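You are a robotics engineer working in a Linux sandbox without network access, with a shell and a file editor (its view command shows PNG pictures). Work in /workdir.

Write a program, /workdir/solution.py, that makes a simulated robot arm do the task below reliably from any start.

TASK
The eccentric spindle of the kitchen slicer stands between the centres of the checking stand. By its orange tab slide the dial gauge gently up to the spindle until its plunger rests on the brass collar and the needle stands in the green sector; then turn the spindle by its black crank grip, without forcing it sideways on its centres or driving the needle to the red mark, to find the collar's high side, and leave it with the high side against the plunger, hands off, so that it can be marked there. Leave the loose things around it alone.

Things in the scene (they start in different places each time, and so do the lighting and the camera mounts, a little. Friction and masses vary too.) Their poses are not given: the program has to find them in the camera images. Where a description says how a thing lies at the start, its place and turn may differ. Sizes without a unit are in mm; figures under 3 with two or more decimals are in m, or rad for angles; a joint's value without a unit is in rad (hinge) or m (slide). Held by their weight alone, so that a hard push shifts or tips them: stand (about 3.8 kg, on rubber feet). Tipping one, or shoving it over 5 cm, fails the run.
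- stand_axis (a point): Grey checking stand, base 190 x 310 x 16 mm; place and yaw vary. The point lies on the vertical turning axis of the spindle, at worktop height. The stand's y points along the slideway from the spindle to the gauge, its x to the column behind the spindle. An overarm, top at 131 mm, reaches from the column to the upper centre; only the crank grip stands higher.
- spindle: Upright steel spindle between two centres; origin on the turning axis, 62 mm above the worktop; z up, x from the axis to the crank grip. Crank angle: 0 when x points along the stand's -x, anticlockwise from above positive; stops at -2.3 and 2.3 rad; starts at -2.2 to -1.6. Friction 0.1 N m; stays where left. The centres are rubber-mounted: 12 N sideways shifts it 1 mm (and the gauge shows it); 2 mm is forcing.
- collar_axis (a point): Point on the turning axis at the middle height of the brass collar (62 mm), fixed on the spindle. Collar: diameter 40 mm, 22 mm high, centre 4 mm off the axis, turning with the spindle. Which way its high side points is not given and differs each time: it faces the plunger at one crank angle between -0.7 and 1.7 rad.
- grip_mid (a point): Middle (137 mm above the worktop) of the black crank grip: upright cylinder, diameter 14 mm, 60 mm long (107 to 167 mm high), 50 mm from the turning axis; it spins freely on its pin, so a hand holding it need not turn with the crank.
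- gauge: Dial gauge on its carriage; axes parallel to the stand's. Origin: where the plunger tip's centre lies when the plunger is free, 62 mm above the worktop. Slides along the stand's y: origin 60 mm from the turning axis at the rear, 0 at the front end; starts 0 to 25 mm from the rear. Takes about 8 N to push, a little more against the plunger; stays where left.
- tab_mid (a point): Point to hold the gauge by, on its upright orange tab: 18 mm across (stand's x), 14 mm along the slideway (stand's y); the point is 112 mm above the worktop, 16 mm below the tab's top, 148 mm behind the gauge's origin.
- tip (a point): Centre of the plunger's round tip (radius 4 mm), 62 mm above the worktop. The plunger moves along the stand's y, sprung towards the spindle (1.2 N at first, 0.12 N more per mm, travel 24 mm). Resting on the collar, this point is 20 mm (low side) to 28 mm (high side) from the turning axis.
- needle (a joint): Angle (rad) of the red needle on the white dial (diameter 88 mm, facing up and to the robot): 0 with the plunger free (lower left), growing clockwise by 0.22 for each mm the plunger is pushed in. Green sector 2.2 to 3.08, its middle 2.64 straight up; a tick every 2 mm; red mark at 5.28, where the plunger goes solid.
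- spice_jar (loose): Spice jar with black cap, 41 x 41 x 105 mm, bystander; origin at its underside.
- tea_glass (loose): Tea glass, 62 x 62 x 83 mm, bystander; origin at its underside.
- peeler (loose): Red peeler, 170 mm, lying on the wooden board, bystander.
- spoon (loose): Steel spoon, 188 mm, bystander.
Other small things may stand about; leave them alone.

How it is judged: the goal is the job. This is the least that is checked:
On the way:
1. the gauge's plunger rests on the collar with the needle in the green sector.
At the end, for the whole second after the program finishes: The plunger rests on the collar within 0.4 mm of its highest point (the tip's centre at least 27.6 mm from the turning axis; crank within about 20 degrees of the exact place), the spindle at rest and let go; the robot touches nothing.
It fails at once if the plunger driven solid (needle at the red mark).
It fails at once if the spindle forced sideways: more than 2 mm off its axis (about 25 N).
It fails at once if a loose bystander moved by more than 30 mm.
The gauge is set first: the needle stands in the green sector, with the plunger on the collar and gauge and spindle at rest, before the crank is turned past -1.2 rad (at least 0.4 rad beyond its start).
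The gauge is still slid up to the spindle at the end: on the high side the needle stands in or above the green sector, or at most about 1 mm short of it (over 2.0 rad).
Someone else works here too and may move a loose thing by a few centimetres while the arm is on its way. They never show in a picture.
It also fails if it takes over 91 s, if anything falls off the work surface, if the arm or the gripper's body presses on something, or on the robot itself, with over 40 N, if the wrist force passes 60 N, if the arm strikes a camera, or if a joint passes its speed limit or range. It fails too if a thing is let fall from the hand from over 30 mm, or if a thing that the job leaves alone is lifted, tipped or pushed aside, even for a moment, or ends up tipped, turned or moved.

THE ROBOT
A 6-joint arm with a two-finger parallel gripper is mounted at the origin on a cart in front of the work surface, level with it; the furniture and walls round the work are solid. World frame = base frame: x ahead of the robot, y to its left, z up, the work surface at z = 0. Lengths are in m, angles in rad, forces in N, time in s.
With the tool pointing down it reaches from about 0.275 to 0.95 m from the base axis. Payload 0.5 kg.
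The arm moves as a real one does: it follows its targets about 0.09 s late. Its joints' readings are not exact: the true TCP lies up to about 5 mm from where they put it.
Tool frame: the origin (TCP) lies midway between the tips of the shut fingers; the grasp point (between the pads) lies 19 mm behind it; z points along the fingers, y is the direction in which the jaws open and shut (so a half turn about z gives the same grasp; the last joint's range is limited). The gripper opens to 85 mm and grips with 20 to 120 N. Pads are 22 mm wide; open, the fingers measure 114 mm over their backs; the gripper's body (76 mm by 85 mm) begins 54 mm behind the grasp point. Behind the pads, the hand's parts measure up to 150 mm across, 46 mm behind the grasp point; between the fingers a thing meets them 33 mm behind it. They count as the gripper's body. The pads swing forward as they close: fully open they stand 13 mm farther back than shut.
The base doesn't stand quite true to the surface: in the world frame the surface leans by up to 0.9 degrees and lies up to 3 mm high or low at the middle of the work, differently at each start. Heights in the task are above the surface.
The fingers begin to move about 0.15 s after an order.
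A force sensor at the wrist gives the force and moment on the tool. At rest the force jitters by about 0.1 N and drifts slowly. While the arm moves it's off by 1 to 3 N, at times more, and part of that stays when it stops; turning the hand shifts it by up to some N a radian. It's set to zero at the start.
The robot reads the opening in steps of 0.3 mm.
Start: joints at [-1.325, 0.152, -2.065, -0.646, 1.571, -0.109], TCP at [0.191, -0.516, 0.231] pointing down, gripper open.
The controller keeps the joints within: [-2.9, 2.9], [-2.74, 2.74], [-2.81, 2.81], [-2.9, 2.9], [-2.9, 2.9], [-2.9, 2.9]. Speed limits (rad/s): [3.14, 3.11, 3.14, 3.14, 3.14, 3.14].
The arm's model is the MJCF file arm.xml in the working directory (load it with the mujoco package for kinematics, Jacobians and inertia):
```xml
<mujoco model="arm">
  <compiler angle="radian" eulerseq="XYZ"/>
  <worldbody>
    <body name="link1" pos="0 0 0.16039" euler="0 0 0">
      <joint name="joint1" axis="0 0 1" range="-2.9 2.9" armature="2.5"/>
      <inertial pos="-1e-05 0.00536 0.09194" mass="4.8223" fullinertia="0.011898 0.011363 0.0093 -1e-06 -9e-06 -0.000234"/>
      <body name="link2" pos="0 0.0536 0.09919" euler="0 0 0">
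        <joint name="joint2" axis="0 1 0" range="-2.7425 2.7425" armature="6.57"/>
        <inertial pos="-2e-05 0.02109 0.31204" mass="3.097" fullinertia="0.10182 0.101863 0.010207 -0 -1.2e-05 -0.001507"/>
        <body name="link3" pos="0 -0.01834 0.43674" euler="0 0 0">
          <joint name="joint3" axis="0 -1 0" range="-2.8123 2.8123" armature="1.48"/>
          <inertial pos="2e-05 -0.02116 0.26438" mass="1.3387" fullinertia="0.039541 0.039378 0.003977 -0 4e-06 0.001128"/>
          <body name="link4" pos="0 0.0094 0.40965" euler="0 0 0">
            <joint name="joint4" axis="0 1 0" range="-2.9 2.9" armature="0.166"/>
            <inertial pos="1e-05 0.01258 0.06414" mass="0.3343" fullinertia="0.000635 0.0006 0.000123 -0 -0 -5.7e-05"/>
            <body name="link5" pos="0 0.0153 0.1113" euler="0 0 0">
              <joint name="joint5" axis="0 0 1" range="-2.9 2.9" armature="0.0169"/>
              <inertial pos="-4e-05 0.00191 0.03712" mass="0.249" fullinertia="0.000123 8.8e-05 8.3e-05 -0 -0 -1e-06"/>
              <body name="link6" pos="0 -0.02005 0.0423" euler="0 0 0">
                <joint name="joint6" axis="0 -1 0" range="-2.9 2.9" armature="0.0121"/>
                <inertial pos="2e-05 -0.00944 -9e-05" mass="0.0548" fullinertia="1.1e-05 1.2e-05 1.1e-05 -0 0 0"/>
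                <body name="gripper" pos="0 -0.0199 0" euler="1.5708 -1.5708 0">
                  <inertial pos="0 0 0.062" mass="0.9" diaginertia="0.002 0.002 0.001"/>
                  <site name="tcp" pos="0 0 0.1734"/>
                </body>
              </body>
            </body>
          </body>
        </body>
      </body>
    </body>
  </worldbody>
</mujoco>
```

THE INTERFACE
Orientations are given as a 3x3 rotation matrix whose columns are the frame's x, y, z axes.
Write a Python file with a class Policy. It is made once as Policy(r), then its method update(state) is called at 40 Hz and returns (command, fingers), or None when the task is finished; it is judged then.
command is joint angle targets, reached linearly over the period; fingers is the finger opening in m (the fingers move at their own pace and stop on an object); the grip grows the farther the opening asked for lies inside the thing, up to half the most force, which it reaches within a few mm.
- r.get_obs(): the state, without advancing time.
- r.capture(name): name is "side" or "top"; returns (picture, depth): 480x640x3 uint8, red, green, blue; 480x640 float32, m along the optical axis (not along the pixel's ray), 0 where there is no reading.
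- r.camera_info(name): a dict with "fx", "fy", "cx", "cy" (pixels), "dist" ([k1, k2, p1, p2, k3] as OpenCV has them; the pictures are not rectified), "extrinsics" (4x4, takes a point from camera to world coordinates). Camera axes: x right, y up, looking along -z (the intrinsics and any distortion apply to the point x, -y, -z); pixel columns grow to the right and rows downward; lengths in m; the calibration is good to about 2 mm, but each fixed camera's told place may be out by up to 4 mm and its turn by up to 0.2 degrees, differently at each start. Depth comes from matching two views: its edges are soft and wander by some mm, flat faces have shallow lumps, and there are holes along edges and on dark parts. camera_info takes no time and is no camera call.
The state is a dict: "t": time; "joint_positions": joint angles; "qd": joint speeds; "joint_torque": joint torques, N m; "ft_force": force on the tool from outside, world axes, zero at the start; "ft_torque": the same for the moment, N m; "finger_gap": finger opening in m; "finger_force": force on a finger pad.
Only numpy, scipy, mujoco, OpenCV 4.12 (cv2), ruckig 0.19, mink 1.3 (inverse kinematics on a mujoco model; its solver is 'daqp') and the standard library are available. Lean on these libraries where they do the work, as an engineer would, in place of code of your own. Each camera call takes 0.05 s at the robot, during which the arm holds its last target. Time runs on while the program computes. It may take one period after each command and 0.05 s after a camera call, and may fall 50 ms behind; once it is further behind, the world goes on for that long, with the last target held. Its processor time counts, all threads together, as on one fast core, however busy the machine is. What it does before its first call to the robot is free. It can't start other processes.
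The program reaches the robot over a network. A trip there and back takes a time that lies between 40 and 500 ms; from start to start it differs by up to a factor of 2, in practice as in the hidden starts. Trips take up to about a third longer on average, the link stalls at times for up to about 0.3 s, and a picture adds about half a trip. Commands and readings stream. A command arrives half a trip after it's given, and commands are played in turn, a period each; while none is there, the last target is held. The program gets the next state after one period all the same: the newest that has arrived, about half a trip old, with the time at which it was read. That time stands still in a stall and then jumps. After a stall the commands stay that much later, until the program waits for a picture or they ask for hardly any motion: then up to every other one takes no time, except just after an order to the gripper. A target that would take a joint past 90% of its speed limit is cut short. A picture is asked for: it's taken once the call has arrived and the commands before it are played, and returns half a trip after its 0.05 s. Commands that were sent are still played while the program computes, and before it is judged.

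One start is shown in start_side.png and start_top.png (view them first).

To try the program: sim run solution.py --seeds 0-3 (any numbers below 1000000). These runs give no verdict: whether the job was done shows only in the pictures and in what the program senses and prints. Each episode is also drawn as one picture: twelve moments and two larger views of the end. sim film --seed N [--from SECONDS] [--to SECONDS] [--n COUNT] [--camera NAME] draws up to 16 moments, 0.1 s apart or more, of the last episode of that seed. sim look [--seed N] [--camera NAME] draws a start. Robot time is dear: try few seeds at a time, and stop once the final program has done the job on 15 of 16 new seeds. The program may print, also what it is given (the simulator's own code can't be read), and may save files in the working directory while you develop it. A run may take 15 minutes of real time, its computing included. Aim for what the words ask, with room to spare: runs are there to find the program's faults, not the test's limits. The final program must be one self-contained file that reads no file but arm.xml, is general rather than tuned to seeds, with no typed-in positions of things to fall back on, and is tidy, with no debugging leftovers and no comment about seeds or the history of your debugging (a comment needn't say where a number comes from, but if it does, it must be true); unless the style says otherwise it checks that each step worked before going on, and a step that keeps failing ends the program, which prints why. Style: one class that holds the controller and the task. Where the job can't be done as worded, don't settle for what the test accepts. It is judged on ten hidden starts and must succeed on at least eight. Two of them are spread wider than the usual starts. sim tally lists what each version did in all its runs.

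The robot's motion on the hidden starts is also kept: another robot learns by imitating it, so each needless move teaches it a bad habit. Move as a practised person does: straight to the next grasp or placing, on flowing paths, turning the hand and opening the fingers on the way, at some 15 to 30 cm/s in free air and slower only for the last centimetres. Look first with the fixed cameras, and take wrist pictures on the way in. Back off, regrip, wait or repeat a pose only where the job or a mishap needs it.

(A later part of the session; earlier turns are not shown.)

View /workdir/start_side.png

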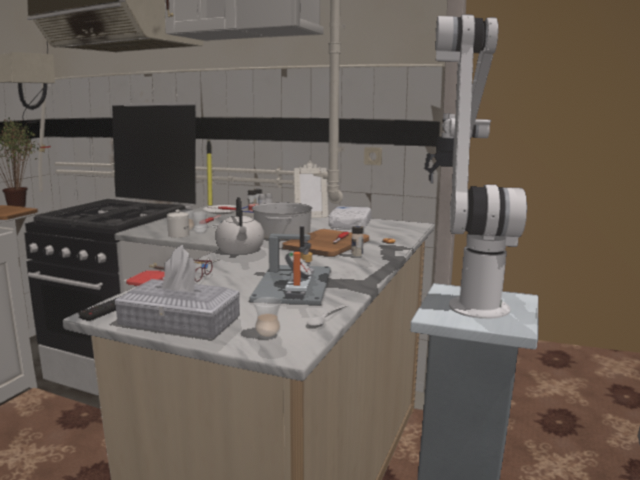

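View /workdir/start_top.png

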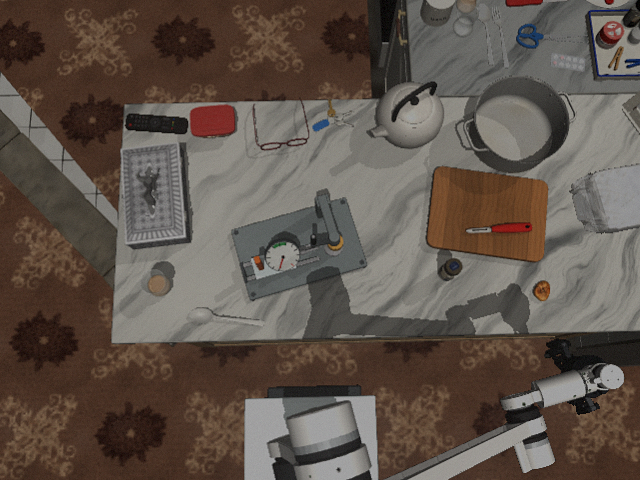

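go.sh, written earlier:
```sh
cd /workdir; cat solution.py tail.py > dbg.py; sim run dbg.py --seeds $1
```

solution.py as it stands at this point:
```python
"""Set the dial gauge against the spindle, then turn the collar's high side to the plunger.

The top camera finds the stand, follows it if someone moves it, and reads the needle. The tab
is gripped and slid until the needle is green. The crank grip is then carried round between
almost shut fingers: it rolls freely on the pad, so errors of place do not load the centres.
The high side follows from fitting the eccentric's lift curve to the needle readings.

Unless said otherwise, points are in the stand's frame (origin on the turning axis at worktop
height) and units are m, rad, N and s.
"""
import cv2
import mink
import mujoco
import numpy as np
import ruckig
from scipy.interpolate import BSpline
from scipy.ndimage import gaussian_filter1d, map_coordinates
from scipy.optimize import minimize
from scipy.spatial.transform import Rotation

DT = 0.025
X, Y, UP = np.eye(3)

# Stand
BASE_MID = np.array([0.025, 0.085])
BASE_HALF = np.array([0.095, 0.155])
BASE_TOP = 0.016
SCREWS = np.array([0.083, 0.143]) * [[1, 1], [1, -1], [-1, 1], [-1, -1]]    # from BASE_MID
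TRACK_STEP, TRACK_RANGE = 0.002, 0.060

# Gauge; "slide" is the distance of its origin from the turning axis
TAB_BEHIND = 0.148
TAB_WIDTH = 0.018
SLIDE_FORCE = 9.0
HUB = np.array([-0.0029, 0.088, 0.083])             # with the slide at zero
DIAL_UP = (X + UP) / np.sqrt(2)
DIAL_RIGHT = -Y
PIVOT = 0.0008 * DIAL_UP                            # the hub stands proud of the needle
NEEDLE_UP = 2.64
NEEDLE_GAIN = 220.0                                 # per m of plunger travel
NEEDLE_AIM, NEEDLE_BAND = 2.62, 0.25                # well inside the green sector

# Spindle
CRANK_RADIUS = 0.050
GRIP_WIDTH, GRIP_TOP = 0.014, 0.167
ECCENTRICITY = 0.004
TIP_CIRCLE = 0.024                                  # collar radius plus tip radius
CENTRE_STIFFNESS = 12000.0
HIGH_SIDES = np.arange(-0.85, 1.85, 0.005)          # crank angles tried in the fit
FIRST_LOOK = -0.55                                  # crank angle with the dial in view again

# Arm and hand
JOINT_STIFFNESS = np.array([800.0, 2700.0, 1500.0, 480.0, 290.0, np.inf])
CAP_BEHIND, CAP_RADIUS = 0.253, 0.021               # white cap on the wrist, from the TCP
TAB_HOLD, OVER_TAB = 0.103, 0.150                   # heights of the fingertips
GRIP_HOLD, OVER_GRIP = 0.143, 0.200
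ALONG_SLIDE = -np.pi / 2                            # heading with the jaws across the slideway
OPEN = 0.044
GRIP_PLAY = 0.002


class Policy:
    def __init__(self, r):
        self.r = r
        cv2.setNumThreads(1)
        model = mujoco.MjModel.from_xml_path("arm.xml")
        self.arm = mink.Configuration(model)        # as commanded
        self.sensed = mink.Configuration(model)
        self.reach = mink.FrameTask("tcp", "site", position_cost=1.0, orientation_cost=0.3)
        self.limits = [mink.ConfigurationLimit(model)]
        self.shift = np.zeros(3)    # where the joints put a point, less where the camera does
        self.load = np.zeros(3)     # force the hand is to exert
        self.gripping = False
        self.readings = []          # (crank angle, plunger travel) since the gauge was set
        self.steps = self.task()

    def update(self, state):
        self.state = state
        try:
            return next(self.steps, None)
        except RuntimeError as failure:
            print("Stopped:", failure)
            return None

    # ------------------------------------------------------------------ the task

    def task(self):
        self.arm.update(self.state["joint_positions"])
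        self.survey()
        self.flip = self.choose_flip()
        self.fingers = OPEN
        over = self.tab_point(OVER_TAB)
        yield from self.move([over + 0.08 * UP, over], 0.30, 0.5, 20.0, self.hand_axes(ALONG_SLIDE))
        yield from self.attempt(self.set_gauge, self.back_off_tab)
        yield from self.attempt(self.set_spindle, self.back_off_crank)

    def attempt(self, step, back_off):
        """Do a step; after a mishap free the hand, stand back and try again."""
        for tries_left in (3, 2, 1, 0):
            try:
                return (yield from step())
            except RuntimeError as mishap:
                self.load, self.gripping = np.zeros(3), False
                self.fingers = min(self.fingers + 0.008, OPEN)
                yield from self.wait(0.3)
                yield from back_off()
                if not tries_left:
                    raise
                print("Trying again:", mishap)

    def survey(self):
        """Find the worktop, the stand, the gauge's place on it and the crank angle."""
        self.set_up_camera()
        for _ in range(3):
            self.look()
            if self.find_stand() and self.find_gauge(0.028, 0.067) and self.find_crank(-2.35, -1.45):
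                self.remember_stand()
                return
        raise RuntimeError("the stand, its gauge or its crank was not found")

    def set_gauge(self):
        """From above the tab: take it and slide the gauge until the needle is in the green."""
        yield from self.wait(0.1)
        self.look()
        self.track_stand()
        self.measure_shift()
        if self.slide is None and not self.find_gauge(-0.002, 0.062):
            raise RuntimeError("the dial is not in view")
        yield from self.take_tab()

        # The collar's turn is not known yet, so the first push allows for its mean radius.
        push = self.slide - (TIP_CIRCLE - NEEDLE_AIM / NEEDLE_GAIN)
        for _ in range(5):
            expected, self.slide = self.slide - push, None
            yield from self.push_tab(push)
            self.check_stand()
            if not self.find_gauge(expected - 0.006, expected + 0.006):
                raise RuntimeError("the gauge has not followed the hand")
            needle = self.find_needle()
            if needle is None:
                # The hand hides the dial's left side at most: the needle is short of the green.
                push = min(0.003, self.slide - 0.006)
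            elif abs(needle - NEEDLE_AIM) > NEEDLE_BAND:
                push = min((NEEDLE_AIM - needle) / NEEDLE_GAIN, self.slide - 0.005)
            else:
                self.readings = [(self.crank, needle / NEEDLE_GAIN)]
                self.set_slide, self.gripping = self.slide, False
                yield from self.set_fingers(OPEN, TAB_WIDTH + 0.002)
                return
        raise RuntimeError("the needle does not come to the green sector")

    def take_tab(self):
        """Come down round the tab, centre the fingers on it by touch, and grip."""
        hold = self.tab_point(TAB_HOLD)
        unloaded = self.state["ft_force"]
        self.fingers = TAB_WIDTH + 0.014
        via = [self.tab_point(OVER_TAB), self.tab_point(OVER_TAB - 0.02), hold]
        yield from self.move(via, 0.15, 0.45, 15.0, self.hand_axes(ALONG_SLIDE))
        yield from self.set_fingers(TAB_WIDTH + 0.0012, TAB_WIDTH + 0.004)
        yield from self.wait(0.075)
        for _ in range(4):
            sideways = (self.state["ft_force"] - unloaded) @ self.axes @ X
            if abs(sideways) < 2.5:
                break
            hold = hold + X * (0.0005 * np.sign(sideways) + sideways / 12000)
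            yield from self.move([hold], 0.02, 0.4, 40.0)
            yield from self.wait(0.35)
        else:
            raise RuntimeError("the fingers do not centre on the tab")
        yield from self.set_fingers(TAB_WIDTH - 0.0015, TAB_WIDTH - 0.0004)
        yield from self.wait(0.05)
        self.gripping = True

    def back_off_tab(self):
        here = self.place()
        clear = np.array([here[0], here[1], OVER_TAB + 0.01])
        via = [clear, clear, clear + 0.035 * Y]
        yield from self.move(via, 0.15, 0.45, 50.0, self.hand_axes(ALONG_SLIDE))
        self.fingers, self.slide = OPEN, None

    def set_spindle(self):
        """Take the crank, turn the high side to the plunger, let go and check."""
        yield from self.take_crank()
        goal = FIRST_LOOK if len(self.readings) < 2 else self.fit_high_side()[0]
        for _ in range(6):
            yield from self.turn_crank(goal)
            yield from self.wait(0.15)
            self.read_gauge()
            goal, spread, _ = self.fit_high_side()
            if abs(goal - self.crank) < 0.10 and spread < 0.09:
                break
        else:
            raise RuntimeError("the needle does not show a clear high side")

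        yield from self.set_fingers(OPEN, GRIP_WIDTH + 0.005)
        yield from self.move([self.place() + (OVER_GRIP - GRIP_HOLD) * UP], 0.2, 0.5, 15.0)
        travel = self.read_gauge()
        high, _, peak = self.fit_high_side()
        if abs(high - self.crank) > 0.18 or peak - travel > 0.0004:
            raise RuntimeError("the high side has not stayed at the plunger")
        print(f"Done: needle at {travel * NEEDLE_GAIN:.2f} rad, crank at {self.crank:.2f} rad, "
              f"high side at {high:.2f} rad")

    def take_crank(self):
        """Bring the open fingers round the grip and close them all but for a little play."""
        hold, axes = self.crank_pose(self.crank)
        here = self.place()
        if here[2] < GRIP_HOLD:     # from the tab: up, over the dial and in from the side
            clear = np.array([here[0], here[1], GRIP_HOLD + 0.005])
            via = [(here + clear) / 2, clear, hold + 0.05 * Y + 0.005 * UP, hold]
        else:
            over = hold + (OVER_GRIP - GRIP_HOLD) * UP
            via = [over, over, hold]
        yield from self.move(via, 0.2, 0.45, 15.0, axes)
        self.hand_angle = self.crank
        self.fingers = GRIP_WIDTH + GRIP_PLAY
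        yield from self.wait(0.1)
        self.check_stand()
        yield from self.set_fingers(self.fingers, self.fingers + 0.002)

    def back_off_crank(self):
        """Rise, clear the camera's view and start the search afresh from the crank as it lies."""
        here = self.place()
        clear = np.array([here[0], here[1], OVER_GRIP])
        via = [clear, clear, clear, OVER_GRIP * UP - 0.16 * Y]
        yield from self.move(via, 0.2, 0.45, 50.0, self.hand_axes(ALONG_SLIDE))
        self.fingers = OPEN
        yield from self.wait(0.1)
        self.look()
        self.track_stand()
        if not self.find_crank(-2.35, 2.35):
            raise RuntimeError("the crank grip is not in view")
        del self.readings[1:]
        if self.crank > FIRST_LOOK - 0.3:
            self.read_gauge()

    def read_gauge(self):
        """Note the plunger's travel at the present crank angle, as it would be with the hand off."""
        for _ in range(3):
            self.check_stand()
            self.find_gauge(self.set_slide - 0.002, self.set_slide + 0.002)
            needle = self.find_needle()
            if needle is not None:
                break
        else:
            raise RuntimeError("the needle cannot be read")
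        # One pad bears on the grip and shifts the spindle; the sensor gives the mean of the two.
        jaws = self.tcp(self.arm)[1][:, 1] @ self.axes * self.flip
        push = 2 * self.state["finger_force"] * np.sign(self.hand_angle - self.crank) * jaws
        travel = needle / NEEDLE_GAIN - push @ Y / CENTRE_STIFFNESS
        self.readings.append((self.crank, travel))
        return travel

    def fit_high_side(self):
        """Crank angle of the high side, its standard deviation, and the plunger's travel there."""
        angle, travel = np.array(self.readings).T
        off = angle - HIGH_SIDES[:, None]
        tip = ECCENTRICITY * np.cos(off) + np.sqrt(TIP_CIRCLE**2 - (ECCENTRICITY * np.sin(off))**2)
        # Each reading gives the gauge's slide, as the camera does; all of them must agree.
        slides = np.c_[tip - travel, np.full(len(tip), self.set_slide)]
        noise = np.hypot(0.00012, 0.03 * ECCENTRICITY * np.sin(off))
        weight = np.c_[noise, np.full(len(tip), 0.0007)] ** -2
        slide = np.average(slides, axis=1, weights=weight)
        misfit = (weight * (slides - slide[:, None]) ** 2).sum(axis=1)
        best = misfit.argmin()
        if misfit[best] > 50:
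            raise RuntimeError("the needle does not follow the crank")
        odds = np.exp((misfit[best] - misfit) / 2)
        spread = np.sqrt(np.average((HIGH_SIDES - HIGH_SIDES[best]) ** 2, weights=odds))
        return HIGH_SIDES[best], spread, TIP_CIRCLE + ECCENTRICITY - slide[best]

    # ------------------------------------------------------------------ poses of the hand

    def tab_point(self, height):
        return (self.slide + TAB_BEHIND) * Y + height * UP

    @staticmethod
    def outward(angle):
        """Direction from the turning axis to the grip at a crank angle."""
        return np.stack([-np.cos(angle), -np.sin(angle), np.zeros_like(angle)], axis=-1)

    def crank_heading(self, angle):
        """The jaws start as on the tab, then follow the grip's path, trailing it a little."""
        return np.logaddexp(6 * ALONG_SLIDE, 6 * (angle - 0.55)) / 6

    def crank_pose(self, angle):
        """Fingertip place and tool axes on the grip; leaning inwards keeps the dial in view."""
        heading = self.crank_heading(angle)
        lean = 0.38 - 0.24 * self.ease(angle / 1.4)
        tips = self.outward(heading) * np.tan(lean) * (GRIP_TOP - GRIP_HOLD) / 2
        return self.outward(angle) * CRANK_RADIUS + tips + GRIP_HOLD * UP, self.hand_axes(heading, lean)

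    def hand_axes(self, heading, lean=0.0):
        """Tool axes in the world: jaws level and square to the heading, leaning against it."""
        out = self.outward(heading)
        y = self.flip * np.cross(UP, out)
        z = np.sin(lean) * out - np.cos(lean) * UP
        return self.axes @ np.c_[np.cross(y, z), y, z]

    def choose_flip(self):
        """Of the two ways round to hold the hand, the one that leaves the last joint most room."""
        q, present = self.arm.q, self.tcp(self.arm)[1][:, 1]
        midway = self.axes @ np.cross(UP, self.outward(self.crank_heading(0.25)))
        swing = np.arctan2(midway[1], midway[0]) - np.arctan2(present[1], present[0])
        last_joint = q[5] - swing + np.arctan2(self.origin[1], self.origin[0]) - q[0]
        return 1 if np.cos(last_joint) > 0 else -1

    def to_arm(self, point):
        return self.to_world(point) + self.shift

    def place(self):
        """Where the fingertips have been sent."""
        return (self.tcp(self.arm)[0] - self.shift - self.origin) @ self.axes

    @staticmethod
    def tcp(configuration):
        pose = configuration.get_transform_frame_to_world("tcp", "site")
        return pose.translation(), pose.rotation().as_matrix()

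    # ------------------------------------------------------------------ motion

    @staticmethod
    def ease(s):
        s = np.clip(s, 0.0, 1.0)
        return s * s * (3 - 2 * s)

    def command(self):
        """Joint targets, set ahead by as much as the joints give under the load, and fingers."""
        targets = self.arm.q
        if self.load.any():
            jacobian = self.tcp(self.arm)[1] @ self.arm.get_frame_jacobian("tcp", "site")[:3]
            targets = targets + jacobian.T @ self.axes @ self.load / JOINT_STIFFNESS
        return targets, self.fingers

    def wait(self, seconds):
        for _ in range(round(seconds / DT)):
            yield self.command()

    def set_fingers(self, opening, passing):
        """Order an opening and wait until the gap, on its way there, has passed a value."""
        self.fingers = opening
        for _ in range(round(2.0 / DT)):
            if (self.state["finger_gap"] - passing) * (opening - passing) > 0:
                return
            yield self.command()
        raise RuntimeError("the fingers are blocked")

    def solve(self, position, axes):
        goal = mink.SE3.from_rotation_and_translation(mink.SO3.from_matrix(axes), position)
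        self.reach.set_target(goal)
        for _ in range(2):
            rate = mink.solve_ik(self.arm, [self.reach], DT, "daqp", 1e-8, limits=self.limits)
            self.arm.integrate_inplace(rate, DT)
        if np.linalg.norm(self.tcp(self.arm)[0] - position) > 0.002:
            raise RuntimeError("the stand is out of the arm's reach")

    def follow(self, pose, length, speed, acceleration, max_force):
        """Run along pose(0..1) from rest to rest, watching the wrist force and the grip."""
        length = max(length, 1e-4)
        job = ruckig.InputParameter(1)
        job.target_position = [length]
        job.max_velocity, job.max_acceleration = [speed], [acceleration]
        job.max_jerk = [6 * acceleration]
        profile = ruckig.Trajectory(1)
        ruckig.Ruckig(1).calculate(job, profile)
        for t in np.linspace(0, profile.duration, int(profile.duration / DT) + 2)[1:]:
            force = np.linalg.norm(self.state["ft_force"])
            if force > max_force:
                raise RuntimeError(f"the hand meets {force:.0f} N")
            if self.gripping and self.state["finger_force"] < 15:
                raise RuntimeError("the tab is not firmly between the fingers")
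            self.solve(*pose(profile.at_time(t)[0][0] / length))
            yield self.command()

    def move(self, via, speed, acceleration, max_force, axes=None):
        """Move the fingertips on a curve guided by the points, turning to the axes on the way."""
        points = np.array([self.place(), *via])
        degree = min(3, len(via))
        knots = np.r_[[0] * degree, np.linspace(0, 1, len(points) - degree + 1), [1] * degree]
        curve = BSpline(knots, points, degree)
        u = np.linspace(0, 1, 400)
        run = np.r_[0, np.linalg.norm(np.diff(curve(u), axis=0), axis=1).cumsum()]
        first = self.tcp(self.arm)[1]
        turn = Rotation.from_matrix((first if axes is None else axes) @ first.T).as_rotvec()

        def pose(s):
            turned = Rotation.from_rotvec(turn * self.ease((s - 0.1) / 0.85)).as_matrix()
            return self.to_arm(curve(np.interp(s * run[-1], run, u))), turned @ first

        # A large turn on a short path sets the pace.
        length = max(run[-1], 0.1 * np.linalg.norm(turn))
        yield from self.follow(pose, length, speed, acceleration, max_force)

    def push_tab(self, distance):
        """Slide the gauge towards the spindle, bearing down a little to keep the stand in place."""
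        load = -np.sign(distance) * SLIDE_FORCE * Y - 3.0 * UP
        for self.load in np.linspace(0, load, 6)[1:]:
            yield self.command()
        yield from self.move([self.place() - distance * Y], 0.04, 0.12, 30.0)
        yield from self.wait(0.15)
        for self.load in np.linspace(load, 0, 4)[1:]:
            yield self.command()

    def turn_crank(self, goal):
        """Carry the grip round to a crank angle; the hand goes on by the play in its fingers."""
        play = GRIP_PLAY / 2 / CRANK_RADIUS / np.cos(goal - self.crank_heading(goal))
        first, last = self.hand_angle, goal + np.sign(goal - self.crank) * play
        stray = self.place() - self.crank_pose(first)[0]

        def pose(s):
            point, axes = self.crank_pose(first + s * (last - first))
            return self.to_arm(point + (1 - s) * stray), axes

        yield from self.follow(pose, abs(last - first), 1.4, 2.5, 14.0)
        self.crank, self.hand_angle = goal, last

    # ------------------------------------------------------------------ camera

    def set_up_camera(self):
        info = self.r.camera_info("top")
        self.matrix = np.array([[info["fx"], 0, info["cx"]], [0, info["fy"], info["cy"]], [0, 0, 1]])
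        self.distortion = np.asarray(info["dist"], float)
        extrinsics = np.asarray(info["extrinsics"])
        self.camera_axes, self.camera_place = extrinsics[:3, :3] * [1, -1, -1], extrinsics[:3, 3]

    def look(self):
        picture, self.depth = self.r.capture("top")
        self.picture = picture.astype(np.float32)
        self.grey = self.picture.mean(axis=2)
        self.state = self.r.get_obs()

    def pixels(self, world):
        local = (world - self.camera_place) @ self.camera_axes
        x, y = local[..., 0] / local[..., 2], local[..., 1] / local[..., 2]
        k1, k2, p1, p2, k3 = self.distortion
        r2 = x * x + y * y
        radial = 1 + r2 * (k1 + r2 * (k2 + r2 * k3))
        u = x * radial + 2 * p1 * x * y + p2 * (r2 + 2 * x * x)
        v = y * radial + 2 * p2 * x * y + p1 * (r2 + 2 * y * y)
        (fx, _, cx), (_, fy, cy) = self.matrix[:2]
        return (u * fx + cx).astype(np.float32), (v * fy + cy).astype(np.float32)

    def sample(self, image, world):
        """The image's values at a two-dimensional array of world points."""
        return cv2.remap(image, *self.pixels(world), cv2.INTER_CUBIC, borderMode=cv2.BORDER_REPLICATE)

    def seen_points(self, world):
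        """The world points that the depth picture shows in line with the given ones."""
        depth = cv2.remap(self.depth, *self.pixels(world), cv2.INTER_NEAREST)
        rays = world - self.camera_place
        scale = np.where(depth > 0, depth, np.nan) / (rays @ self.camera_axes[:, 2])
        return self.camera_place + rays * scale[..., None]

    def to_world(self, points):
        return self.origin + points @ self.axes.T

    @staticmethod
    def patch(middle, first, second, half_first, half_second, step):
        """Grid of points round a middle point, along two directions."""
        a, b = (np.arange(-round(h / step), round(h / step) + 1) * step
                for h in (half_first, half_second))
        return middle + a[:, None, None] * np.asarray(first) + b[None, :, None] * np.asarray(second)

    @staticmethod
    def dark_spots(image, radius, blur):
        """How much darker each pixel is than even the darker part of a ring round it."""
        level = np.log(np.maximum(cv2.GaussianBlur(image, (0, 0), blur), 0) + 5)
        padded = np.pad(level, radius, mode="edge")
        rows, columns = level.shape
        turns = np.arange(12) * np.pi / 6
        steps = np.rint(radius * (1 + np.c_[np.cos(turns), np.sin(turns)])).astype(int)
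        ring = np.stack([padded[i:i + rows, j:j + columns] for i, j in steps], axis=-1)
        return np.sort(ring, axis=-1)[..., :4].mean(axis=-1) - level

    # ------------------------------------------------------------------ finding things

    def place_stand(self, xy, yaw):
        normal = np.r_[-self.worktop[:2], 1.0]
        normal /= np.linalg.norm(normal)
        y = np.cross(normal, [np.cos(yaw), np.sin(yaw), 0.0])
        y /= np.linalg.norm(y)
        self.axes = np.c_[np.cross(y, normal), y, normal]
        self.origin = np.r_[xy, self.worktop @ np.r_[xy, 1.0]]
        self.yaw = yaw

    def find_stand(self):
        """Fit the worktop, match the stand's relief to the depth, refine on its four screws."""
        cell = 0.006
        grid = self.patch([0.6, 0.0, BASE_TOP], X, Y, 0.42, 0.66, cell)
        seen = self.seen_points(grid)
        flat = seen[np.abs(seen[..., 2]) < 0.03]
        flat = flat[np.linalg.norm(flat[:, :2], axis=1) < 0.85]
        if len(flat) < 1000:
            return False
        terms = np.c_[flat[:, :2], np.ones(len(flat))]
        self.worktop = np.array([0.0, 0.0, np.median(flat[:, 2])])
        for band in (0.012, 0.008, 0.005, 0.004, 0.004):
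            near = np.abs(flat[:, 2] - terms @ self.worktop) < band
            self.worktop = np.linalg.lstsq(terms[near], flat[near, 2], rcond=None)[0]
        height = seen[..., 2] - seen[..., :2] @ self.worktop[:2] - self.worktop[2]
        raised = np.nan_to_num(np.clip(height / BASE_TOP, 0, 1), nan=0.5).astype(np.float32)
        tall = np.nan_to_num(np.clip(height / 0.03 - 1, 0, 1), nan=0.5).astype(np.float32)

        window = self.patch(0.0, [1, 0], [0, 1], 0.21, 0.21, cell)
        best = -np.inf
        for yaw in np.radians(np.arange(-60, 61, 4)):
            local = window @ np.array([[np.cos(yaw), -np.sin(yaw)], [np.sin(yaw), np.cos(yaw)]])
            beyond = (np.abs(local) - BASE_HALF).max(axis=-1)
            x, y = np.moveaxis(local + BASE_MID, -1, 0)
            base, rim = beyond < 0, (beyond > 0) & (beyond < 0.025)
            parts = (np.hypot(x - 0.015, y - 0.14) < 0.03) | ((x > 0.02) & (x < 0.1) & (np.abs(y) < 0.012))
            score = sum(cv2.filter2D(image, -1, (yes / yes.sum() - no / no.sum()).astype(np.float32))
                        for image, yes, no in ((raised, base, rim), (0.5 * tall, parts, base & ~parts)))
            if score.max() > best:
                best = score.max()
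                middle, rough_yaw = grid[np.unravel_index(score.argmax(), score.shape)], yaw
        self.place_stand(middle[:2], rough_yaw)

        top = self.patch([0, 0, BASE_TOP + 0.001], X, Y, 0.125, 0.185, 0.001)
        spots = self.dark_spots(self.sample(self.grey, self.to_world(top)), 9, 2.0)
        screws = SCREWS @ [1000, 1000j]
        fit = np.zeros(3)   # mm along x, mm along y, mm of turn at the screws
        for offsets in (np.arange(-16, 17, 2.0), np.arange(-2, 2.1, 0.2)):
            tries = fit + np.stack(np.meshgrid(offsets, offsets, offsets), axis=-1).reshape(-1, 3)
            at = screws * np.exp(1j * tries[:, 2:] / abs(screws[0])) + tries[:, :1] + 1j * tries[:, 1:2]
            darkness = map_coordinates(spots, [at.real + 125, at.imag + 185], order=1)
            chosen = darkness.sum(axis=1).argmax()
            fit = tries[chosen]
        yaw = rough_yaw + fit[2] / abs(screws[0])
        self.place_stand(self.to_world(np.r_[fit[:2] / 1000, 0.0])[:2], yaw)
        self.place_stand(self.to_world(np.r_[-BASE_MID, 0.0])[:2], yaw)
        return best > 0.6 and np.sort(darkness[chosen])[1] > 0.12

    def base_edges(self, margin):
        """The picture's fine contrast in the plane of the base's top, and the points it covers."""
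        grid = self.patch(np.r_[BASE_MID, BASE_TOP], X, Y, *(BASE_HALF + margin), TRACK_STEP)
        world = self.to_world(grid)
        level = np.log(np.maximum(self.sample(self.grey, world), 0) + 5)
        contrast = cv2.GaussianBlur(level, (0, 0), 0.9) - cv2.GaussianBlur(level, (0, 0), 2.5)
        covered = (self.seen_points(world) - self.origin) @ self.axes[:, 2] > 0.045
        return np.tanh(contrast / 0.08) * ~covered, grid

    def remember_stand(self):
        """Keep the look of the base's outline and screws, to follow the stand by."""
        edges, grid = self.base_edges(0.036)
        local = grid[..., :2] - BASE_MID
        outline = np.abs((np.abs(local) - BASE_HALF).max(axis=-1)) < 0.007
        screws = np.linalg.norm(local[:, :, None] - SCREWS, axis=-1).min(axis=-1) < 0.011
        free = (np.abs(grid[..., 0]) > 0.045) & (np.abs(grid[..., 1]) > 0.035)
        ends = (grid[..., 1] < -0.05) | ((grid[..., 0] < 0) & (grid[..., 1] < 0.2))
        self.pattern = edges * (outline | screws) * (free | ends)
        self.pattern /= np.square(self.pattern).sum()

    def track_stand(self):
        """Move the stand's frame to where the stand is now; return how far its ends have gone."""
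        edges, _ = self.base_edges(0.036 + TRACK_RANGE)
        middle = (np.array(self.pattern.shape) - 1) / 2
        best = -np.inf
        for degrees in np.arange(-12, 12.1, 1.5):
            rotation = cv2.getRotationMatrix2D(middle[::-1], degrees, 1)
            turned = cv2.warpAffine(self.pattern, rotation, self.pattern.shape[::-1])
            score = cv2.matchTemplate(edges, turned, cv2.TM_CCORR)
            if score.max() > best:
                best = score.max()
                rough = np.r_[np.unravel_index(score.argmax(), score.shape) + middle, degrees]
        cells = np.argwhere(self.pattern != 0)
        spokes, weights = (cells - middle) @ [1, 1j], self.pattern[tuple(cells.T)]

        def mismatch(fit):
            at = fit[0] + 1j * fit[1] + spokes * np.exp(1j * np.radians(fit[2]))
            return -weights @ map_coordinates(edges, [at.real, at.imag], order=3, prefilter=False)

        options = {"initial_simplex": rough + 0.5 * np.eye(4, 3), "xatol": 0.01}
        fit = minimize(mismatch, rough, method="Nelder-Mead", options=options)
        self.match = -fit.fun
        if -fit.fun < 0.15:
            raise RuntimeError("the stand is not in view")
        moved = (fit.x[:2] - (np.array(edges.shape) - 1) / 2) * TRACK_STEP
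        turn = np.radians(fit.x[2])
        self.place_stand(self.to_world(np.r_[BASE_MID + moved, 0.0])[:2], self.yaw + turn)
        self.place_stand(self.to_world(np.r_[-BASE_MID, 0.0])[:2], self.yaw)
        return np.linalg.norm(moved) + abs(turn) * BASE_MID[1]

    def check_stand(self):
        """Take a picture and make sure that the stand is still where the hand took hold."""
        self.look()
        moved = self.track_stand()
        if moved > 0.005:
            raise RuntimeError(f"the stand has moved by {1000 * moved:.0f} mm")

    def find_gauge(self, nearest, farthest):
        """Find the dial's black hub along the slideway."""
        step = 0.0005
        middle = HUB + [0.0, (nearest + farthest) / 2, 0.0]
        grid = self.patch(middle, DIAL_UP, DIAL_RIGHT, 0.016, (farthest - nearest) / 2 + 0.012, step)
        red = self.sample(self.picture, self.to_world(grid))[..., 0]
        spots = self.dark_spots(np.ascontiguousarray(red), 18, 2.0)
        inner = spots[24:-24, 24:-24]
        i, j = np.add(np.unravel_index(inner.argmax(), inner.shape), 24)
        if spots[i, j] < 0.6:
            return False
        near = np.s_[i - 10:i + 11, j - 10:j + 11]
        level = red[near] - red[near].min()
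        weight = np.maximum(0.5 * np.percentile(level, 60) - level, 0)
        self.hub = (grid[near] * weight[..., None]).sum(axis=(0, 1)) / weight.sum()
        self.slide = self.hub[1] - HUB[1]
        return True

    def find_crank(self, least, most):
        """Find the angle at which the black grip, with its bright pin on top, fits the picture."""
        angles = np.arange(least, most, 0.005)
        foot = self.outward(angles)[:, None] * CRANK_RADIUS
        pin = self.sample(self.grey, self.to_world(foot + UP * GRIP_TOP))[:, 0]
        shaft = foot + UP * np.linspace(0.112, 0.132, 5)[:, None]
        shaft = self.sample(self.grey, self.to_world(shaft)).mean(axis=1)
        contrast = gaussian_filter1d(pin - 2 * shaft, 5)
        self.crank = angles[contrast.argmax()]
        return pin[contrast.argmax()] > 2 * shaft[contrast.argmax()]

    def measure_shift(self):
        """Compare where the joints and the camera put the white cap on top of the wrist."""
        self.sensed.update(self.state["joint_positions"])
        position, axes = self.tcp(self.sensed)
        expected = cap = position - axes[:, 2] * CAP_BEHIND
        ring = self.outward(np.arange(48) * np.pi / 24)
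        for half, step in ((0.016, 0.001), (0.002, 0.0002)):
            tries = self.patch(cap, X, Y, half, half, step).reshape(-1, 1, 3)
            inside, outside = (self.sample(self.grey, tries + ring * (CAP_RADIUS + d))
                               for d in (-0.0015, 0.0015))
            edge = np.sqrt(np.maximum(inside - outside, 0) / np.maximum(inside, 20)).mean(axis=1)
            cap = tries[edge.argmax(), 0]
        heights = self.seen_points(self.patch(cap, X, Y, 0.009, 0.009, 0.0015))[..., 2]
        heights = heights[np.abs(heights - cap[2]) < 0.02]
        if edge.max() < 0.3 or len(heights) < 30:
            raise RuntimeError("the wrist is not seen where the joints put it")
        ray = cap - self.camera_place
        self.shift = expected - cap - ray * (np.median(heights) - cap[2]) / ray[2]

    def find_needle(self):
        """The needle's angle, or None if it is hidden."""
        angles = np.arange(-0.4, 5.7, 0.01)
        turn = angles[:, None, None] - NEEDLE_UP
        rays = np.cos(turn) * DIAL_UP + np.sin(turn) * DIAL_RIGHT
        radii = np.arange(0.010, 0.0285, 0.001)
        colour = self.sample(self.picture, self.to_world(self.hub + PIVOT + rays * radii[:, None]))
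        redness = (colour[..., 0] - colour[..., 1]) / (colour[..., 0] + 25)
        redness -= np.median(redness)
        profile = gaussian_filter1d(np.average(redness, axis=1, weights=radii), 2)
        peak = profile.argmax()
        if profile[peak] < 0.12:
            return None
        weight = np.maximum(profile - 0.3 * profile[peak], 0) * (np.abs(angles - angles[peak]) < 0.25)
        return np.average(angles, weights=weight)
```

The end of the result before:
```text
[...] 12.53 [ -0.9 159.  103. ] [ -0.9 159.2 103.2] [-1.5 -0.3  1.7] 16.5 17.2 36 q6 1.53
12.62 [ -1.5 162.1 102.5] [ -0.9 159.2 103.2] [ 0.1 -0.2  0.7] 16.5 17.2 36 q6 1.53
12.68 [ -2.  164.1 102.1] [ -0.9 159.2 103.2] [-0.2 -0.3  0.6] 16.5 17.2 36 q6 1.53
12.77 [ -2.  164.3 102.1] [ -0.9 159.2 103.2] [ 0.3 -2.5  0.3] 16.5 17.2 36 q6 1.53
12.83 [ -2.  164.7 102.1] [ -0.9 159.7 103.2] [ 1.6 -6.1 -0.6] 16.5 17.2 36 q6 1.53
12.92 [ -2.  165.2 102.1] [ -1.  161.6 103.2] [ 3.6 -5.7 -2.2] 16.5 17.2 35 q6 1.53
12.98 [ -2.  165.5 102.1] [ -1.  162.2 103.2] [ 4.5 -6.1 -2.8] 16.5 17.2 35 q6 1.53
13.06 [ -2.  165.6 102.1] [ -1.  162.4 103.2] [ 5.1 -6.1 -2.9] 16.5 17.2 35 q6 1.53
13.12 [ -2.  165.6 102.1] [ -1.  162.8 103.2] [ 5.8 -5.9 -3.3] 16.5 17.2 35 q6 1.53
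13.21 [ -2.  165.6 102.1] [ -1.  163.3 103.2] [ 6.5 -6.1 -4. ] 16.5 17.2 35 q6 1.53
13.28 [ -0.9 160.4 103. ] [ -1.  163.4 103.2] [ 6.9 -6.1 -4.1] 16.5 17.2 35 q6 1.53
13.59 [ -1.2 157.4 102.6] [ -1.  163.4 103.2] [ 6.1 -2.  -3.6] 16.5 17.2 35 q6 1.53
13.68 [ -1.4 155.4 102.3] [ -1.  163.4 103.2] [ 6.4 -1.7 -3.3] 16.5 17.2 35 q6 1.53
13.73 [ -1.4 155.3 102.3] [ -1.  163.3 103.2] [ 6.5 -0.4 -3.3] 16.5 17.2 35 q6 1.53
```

```bash
cd /workdir; python - <<'E'
s=open('solution.py').read()
def rep(a,b):
    global s
    assert s.count(a)==1,a
    s=s.replace(a,b)
def between(a,b,new):
    global s
    i=s.index(a); j=s.index(b,i); s=s[:i]+new+s[j:]
between("        yield from self.take_tab()\n","    def back_off_tab",'''        push = self.push_needed()
        if push is not None:
            yield from self.take_tab()
        for _ in range(6):
            if push is None:
                self.set_slide, self.gripping = self.slide, False
                yield from self.set_fingers(OPEN, TAB_WIDTH + 0.002)
                return
            expected, self.slide = self.slide - push, None
            yield from self.push_tab(push)
            self.check_stand(0.008)
            if not self.find_gauge(expected - 0.006, expected + 0.009):
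                raise RuntimeError("the gauge has not followed the hand")
            push = self.push_needed()
        raise RuntimeError("the needle does not come to the green sector")

    def push_needed(self):
        """How much farther the gauge must go, or None if the needle stands in the green."""
        needle = self.find_needle() if self.slide < TIP_CIRCLE + ECCENTRICITY else None
        if needle is None or needle < 0.2:
            # The plunger is free, or the hand hides the dial's left side. Allow for the collar's
            # mean radius at first; from there on feel forward in short steps.
            push = max(self.slide - TIP_CIRCLE + NEEDLE_AIM / NEEDLE_GAIN, 0.003)
        elif abs(needle - NEEDLE_AIM) > NEEDLE_BAND:
            push = (NEEDLE_AIM - needle) / NEEDLE_GAIN
        else:
            self.readings = [(self.crank, needle / NEEDLE_GAIN)]
            return None
        return min(push, self.slide - LEAST_SLIDE)

    def take_tab(self):
        """Come down round the tab, close softly, and yield to where the tab centres the hand."""
        self.fingers = TAB_WIDTH + 0.014
        via = [self.tab_point(height) for height in (OVER_TAB, OVER_TAB - 0.02, TAB_HOLD)]
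        yield from self.move(via, 0.15, 0.45, 15.0, self.hand_axes(ALONG_SLIDE))
        self.fingers = TAB_WIDTH + 0.004
        yield from self.wait(0.075)
        for self.fingers in TAB_WIDTH + np.linspace(0.004, -0.001, 14):
            yield self.command()
        yield from self.set_fingers(TAB_WIDTH - 0.0015, TAB_WIDTH - 0.0004)
        yield from self.wait(0.05)
        self.gripping = True
        yield from self.move([self.place(self.sensed)], 0.05, 1.5, 40.0)

''')
rep("""SLIDE_FORCE = 9.0
""","""SLIDE_FORCE = 9.0
LEAST_SLIDE = 0.006                                 # any nearer, the high side nears the red mark
""")
rep("- 3.0 * UP","- 6.0 * UP")
rep("""        self.state = state
        try:""","""        self.sense(state)
        try:""")
rep("""    # ------------------------------------------------------------------ the task
""",'''    def sense(self, state):
        """Take in a state; a grip between the fingers is dragged along by whichever pad meets it."""
        self.state = state
        self.sensed.update(state["joint_positions"])
        self.grip_force = np.zeros(3)
        if self.cranking:
            jaws = self.tcp(self.sensed)[1][:, 1] @ self.axes
            out = self.outward(self.crank)
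            off_middle = (out * CRANK_RADIUS - self.place(self.sensed)) @ jaws
            excess = off_middle - np.clip(off_middle, -GRIP_PLAY / 2, GRIP_PLAY / 2)
            self.crank -= excess / (CRANK_RADIUS * np.cross(UP, out) @ jaws)
            # Only one pad bears on the grip; the sensor gives the mean of the two.
            self.grip_force = -np.sign(off_middle) * jaws * 2 * state["finger_force"]

    # ------------------------------------------------------------------ the task
''')
rep("        self.gripping = False\n        self.readings","        self.gripping = False       # the tab is held\n        self.cranking = False       # the crank grip is between the fingers\n        self.readings")
rep("self.load, self.gripping = np.zeros(3), False","self.load, self.gripping, self.cranking = np.zeros(3), False, False")
rep("""        yield from self.set_fingers(OPEN, GRIP_WIDTH + 0.005)
""","""        self.cranking = False
        yield from self.set_fingers(OPEN, GRIP_WIDTH + 0.005)
""")
rep("""self.fingers + 0.002)
""","""self.fingers + 0.002)
        self.cranking = True
""")
rep("""            yield from self.turn_crank(goal)
            yield from self.wait(0.15)""","""            yield from self.turn_crank(goal)
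            yield from self.wait(0.2)""")
between("        # One pad bears on the grip and","        self.readings.append","        travel = needle / NEEDLE_GAIN - self.grip_force @ Y / CENTRE_STIFFNESS\n")
rep("        self.crank, self.hand_angle = goal, last\n","        self.hand_angle = last\n")
rep("        self.state = self.r.get_obs()\n","        self.sense(self.r.get_obs())\n")
rep("""        self.sensed.update(self.state["joint_positions"])
        position, axes""","        position, axes")
rep('''    def place(self):
        """Where the fingertips have been sent."""
        return (self.tcp(self.arm)[0] -''','''    def place(self, configuration):
        """Where the fingertips are in a configuration of the arm."""
        return (self.tcp(configuration)[0] -''')
s=s.replace("self.place()","self.place(self.arm)")
rep("def check_stand(self):","def check_stand(self, leeway=0.005):")
rep("if moved > 0.005:","if moved > leeway:")
rep("""        if here[2] < GRIP_HOLD:     # from the tab: up, over the dial and in from the side
            clear = np.array([here[0], here[1], GRIP_HOLD + 0.005])""","""        if here[1] > TAB_BEHIND - 0.02:     # from the tab: up, over the dial and in from the side
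            clear = np.array([here[0], here[1], max(here[2], GRIP_HOLD + 0.005)])""")
open('solution.py','w').write(s)
E
cat solution.py tail.py sweep.py > dbg.py; sim run dbg.py --seeds 1-1 | cut -c1-150;  sh go.sh 4-7 | cut -c1-170
```

```text
seed 1: ran (29.04 s, 0.2 s of it while the program computed)
  peaks (forces smoothed over 0.04 s; joint_speed as a share of its limit): {'wrist_N': 22.59, 'joint_speed': 0.39}
  printed:
    run 4627 t 3.7 [ 0.49  -0.087 -0.002] yaw 0.36 slide 38.7 crank -2.03 flip 1 mv 0.1 m 0.68 shift [ 0.9 -0.8  0.4]
    t 7.2 needle 1.277 (5.81) slide 13.55 crank -2.03 mv 1.7 m 0.72 ff 36.9 F [ 8.3  4.6 -2.8]
    t 8.5 needle 2.468 (11.22) slide 8.11 crank -2.03 mv 0.1 m 0.73 ff 37.1 F [ 7.2  6.8 -0.7]
    t 12.8 needle 3.559 (16.18) slide 8.03 crank -0.49 mv 0.3 m 0.62 ff 0.0 F [0.4 0.3 0. ]
          16.18 fit 0.705 +- 0.079 peak 18.99 sum 27.10
    t 14.9 needle 4.101 (18.64) slide 7.86 crank 0.70 mv 0.1 m 0.57 ff 1.9 F [0.  4.6 3.8]
          18.95 fit 0.695 +- 0.051 peak 18.96 sum 27.07
    t 16.4 needle 4.173 (18.97) slide 8.02 crank 0.70 mv 0.2 m 0.55 ff 0.0 F [ 0.4  0.5 -0.3]
          18.97 fit 0.695 +- 0.047 peak 18.96 sum 27.07
    Done: needle at 4.17 rad, crank at 0.70 rad, high side at 0.70 rad
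    t 19.9 needle 3.482 (15.83) slide 7.83 crank -0.60 mv 0.1 m 0.65 ff 0.8 F [-1.4 -0.4 -1.8]
    t 21.4 needle 3.838 (17.44) slide 7.89 crank -0.09 mv 0.1 m 0.56 ff 0.8 F [1.7 1.4 1.6]
    t 23.0 needle 4.050 (18.41) slide 7.81 crank 0.40 mv 0.2 m 0.53 ff 1.8 F [1.4 4.  3. ]
    t 24.5 needle 4.105 (18.66) slide 7.86 crank 0.88 mv 0.0 m 0.61 ff 1.7 F [-0.7  4.1  2.8]
    t 26.1 needle 3.954 (17.97) slide 8.05 crank 1.39 mv 0.0 m 0.63 ff 1.4 F [-1.9  1.9  0.7]
    t 27.6 needle 3.585 (16.29) slide 8.16 crank 1.89 mv 0.0 m 0.57 ff 1.3 F [-2.9  1.1 -2.4]
    SWEEP: left at 0.703809538510149
          16.34 fit 0.735 +- 0.022 peak 19.02 sum 27.14
    resid mm [-0.04  0.11 -0.07 -0.05  0.12 -0.01 -0.07 -0.05  0.05 -0.01]
seed 1 drawn, picture: /workdir/pics/film_24_1.png
1 run
seed 4: ran (21.5 s, 0.08 s of it while the program computed)
  peaks (forces smoothed over 0.04 s; joint_speed as a share of its limit): {'wrist_N': 31.79, 'joint_speed': 0.31}
  printed:
    run 53435 t 3.8 [ 0.529 -0.07   0.002] yaw -0.05 slide 39.8 crank -1.85 flip 1 mv 0.1 m 0.51 shift [3.8 4.4 1.4]
    Trying again: the hand meets 31 N
    run 53435 t 8.2 [ 0.529 -0.07   0.002] yaw -0.05 slide 0.0 crank -1.85 flip 1 mv 0.3 m 0.56 shift [2.4 4.1 2.1]
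    Trying again: the hand meets 33 N
    run 53435 t 12.3 [ 0.529 -0.07   0.002] yaw -0.05 slide 0.0 crank -1.85 flip 1 mv 0.5 m 0.56 shift [3.2 3.5 1.5]
    t 12.3 needle -0.004 (-0.02) slide 25.52 crank -1.85 mv 0.5 m 0.56 ff 0.0 F [-0.1  0.2  0.2]
    Trying again: the hand meets 30 N
    run 53435 t 16.3 [ 0.529 -0.07   0.002] yaw -0.05 slide 0.0 crank -1.85 flip 1 mv 0.0 m 0.55 shift [2.2 3.4 2.7]
    t 16.3 needle -0.015 (-0.07) slide 25.53 crank -1.85 mv 0.0 m 0.55 ff 0.0 F [-0.4 -0.3  0. ]
    Stopped: the hand meets 30 N
seed 5: ran (18.25 s, 0.07 s of it while the program computed)
  peaks (forces smoothed over 0.04 s; joint_speed as a share of its limit): {'wrist_N': 25.41, 'joint_speed': 0.4}
  printed:
    run 842 t 3.9 [ 0.465 -0.033 -0.005] yaw -0.28 slide 48.9 crank -2.19 flip 1 mv 0.3 m 0.50 shift [-0.2  4.2  4.2]
    t 7.6 needle 0.688 (3.13) slide 16.08 crank -2.19 mv 0.2 m 0.60 ff 36.6 F [-1.7  5.2  8.2]
    t 8.9 needle 2.531 (11.51) slide 7.69 crank -2.19 mv 0.2 m 0.60 ff 36.5 F [-1.1  7.2  7.4]
    t 13.3 needle 3.484 (15.84) slide 7.97 crank -0.53 mv 0.0 m 0.77 ff 1.7 F [ 3.2  1.8 -1.9]
          15.97 fit 0.840 +- 0.056 peak 19.51 sum 27.19
    t 15.6 needle 4.273 (19.42) slide 7.69 crank 0.88 mv 0.1 m 0.70 ff 0.0 F [ 0.2 -0.2 -0.1]
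          19.42 fit 0.830 +- 0.047 peak 19.47 sum 27.15
    t 16.9 needle 4.272 (19.42) slide 7.68 crank 0.88 mv 0.1 m 0.65 ff 0.0 F [-0.  -0.4  0.1]
          19.42 fit 0.825 +- 0.044 peak 19.45 sum 27.14
    Done: needle at 4.27 rad, crank at 0.88 rad, high side at 0.83 rad
seed 6: ran (20.18 s, 0.07 s of it while the program computed)
  peaks (forces smoothed over 0.04 s; joint_speed as a share of its limit): {'wrist_N': 43.46, 'joint_speed': 0.36}
  printed:
    run 2272 t 3.7 [ 0.456 -0.18   0.005] yaw -0.23 slide 43.5 crank -1.61 flip 1 mv 0.3 m 0.50 shift [ 0.1  4.3 -4.8]
    Trying again: the hand meets 33 N
    run 2272 t 7.4 [ 0.456 -0.18   0.005] yaw -0.23 slide 0.0 crank -1.61 flip 1 mv 0.2 m 0.59 shift [-0.9  4.1 -2.7]
    Trying again: the hand meets 30 N
    run 2272 t 11.4 [ 0.456 -0.18   0.005] yaw -0.23 slide 0.0 crank -1.61 flip 1 mv 0.2 m 0.56 shift [-0.4  3.7 -3.2]
    Trying again: the hand meets 44 N
    run 2272 t 15.2 [ 0.456 -0.18   0.005] yaw -0.23 slide 0.0 crank -1.61 flip 1 mv 0.1 m 0.59 shift [-0.8  4.3 -2.9]
    Stopped: the hand meets 34 N
seed 7: ran (18.01 s, 0.09 s of it while the program computed)
  peaks (forces smoothed over 0.04 s; joint_speed as a share of its limit): {'wrist_N': 23.58, 'joint_speed': 0.38}
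  printed:
    run 61361 t 4.2 [ 0.467  0.002 -0.007] yaw -0.46 slide 59.2 crank -2.02 flip 1 mv 0.1 m 0.59 shift [-3.3  1.7  6. ]
    t 8.3 needle 1.434 (6.52) slide 15.74 crank -2.02 mv 0.1 m 0.60 ff 37.3 F [-0.2  5.4  6.5]
    t 9.5 needle 2.550 (11.59) slide 10.75 crank -2.02 mv 0.1 m 0.60 ff 37.2 F [-0.7  7.4  6.2]
    t 13.9 needle 3.548 (16.13) slide 11.45 crank -0.51 mv 0.2 m 0.70 ff 0.5 F [0.6 0.7 0.6]
          16.17 fit -0.360 +- 0.232 peak 16.26 sum 27.02
    t 15.1 needle 3.543 (16.10) slide 11.37 crank -0.36 mv 0.0 m 0.70 ff 1.5 F [ 2.5  1.9 -3.7]
          16.26 fit -0.360 +- 0.076 peak 16.26 sum 27.02
    t 16.6 needle 3.575 (16.25) slide 11.26 crank -0.36 mv 0.1 m 0.71 ff 0.0 F [-0.2 -0.1 -0.3]
          16.25 fit -0.360 +- 0.059 peak 16.26 sum 27.01
    Done: needle at 3.58 rad, crank at -0.36 rad, high side at -0.36 rad
seed 4 drawn, picture: /workdir/pics/film_28_4.png
seed 5 drawn, picture: /workdir/pics/film_28_5.png
seed 6 drawn, picture: /workdir/pics/film_28_6.png
seed 7 drawn, picture: /workdir/pics/film_28_7.png
4 run
```

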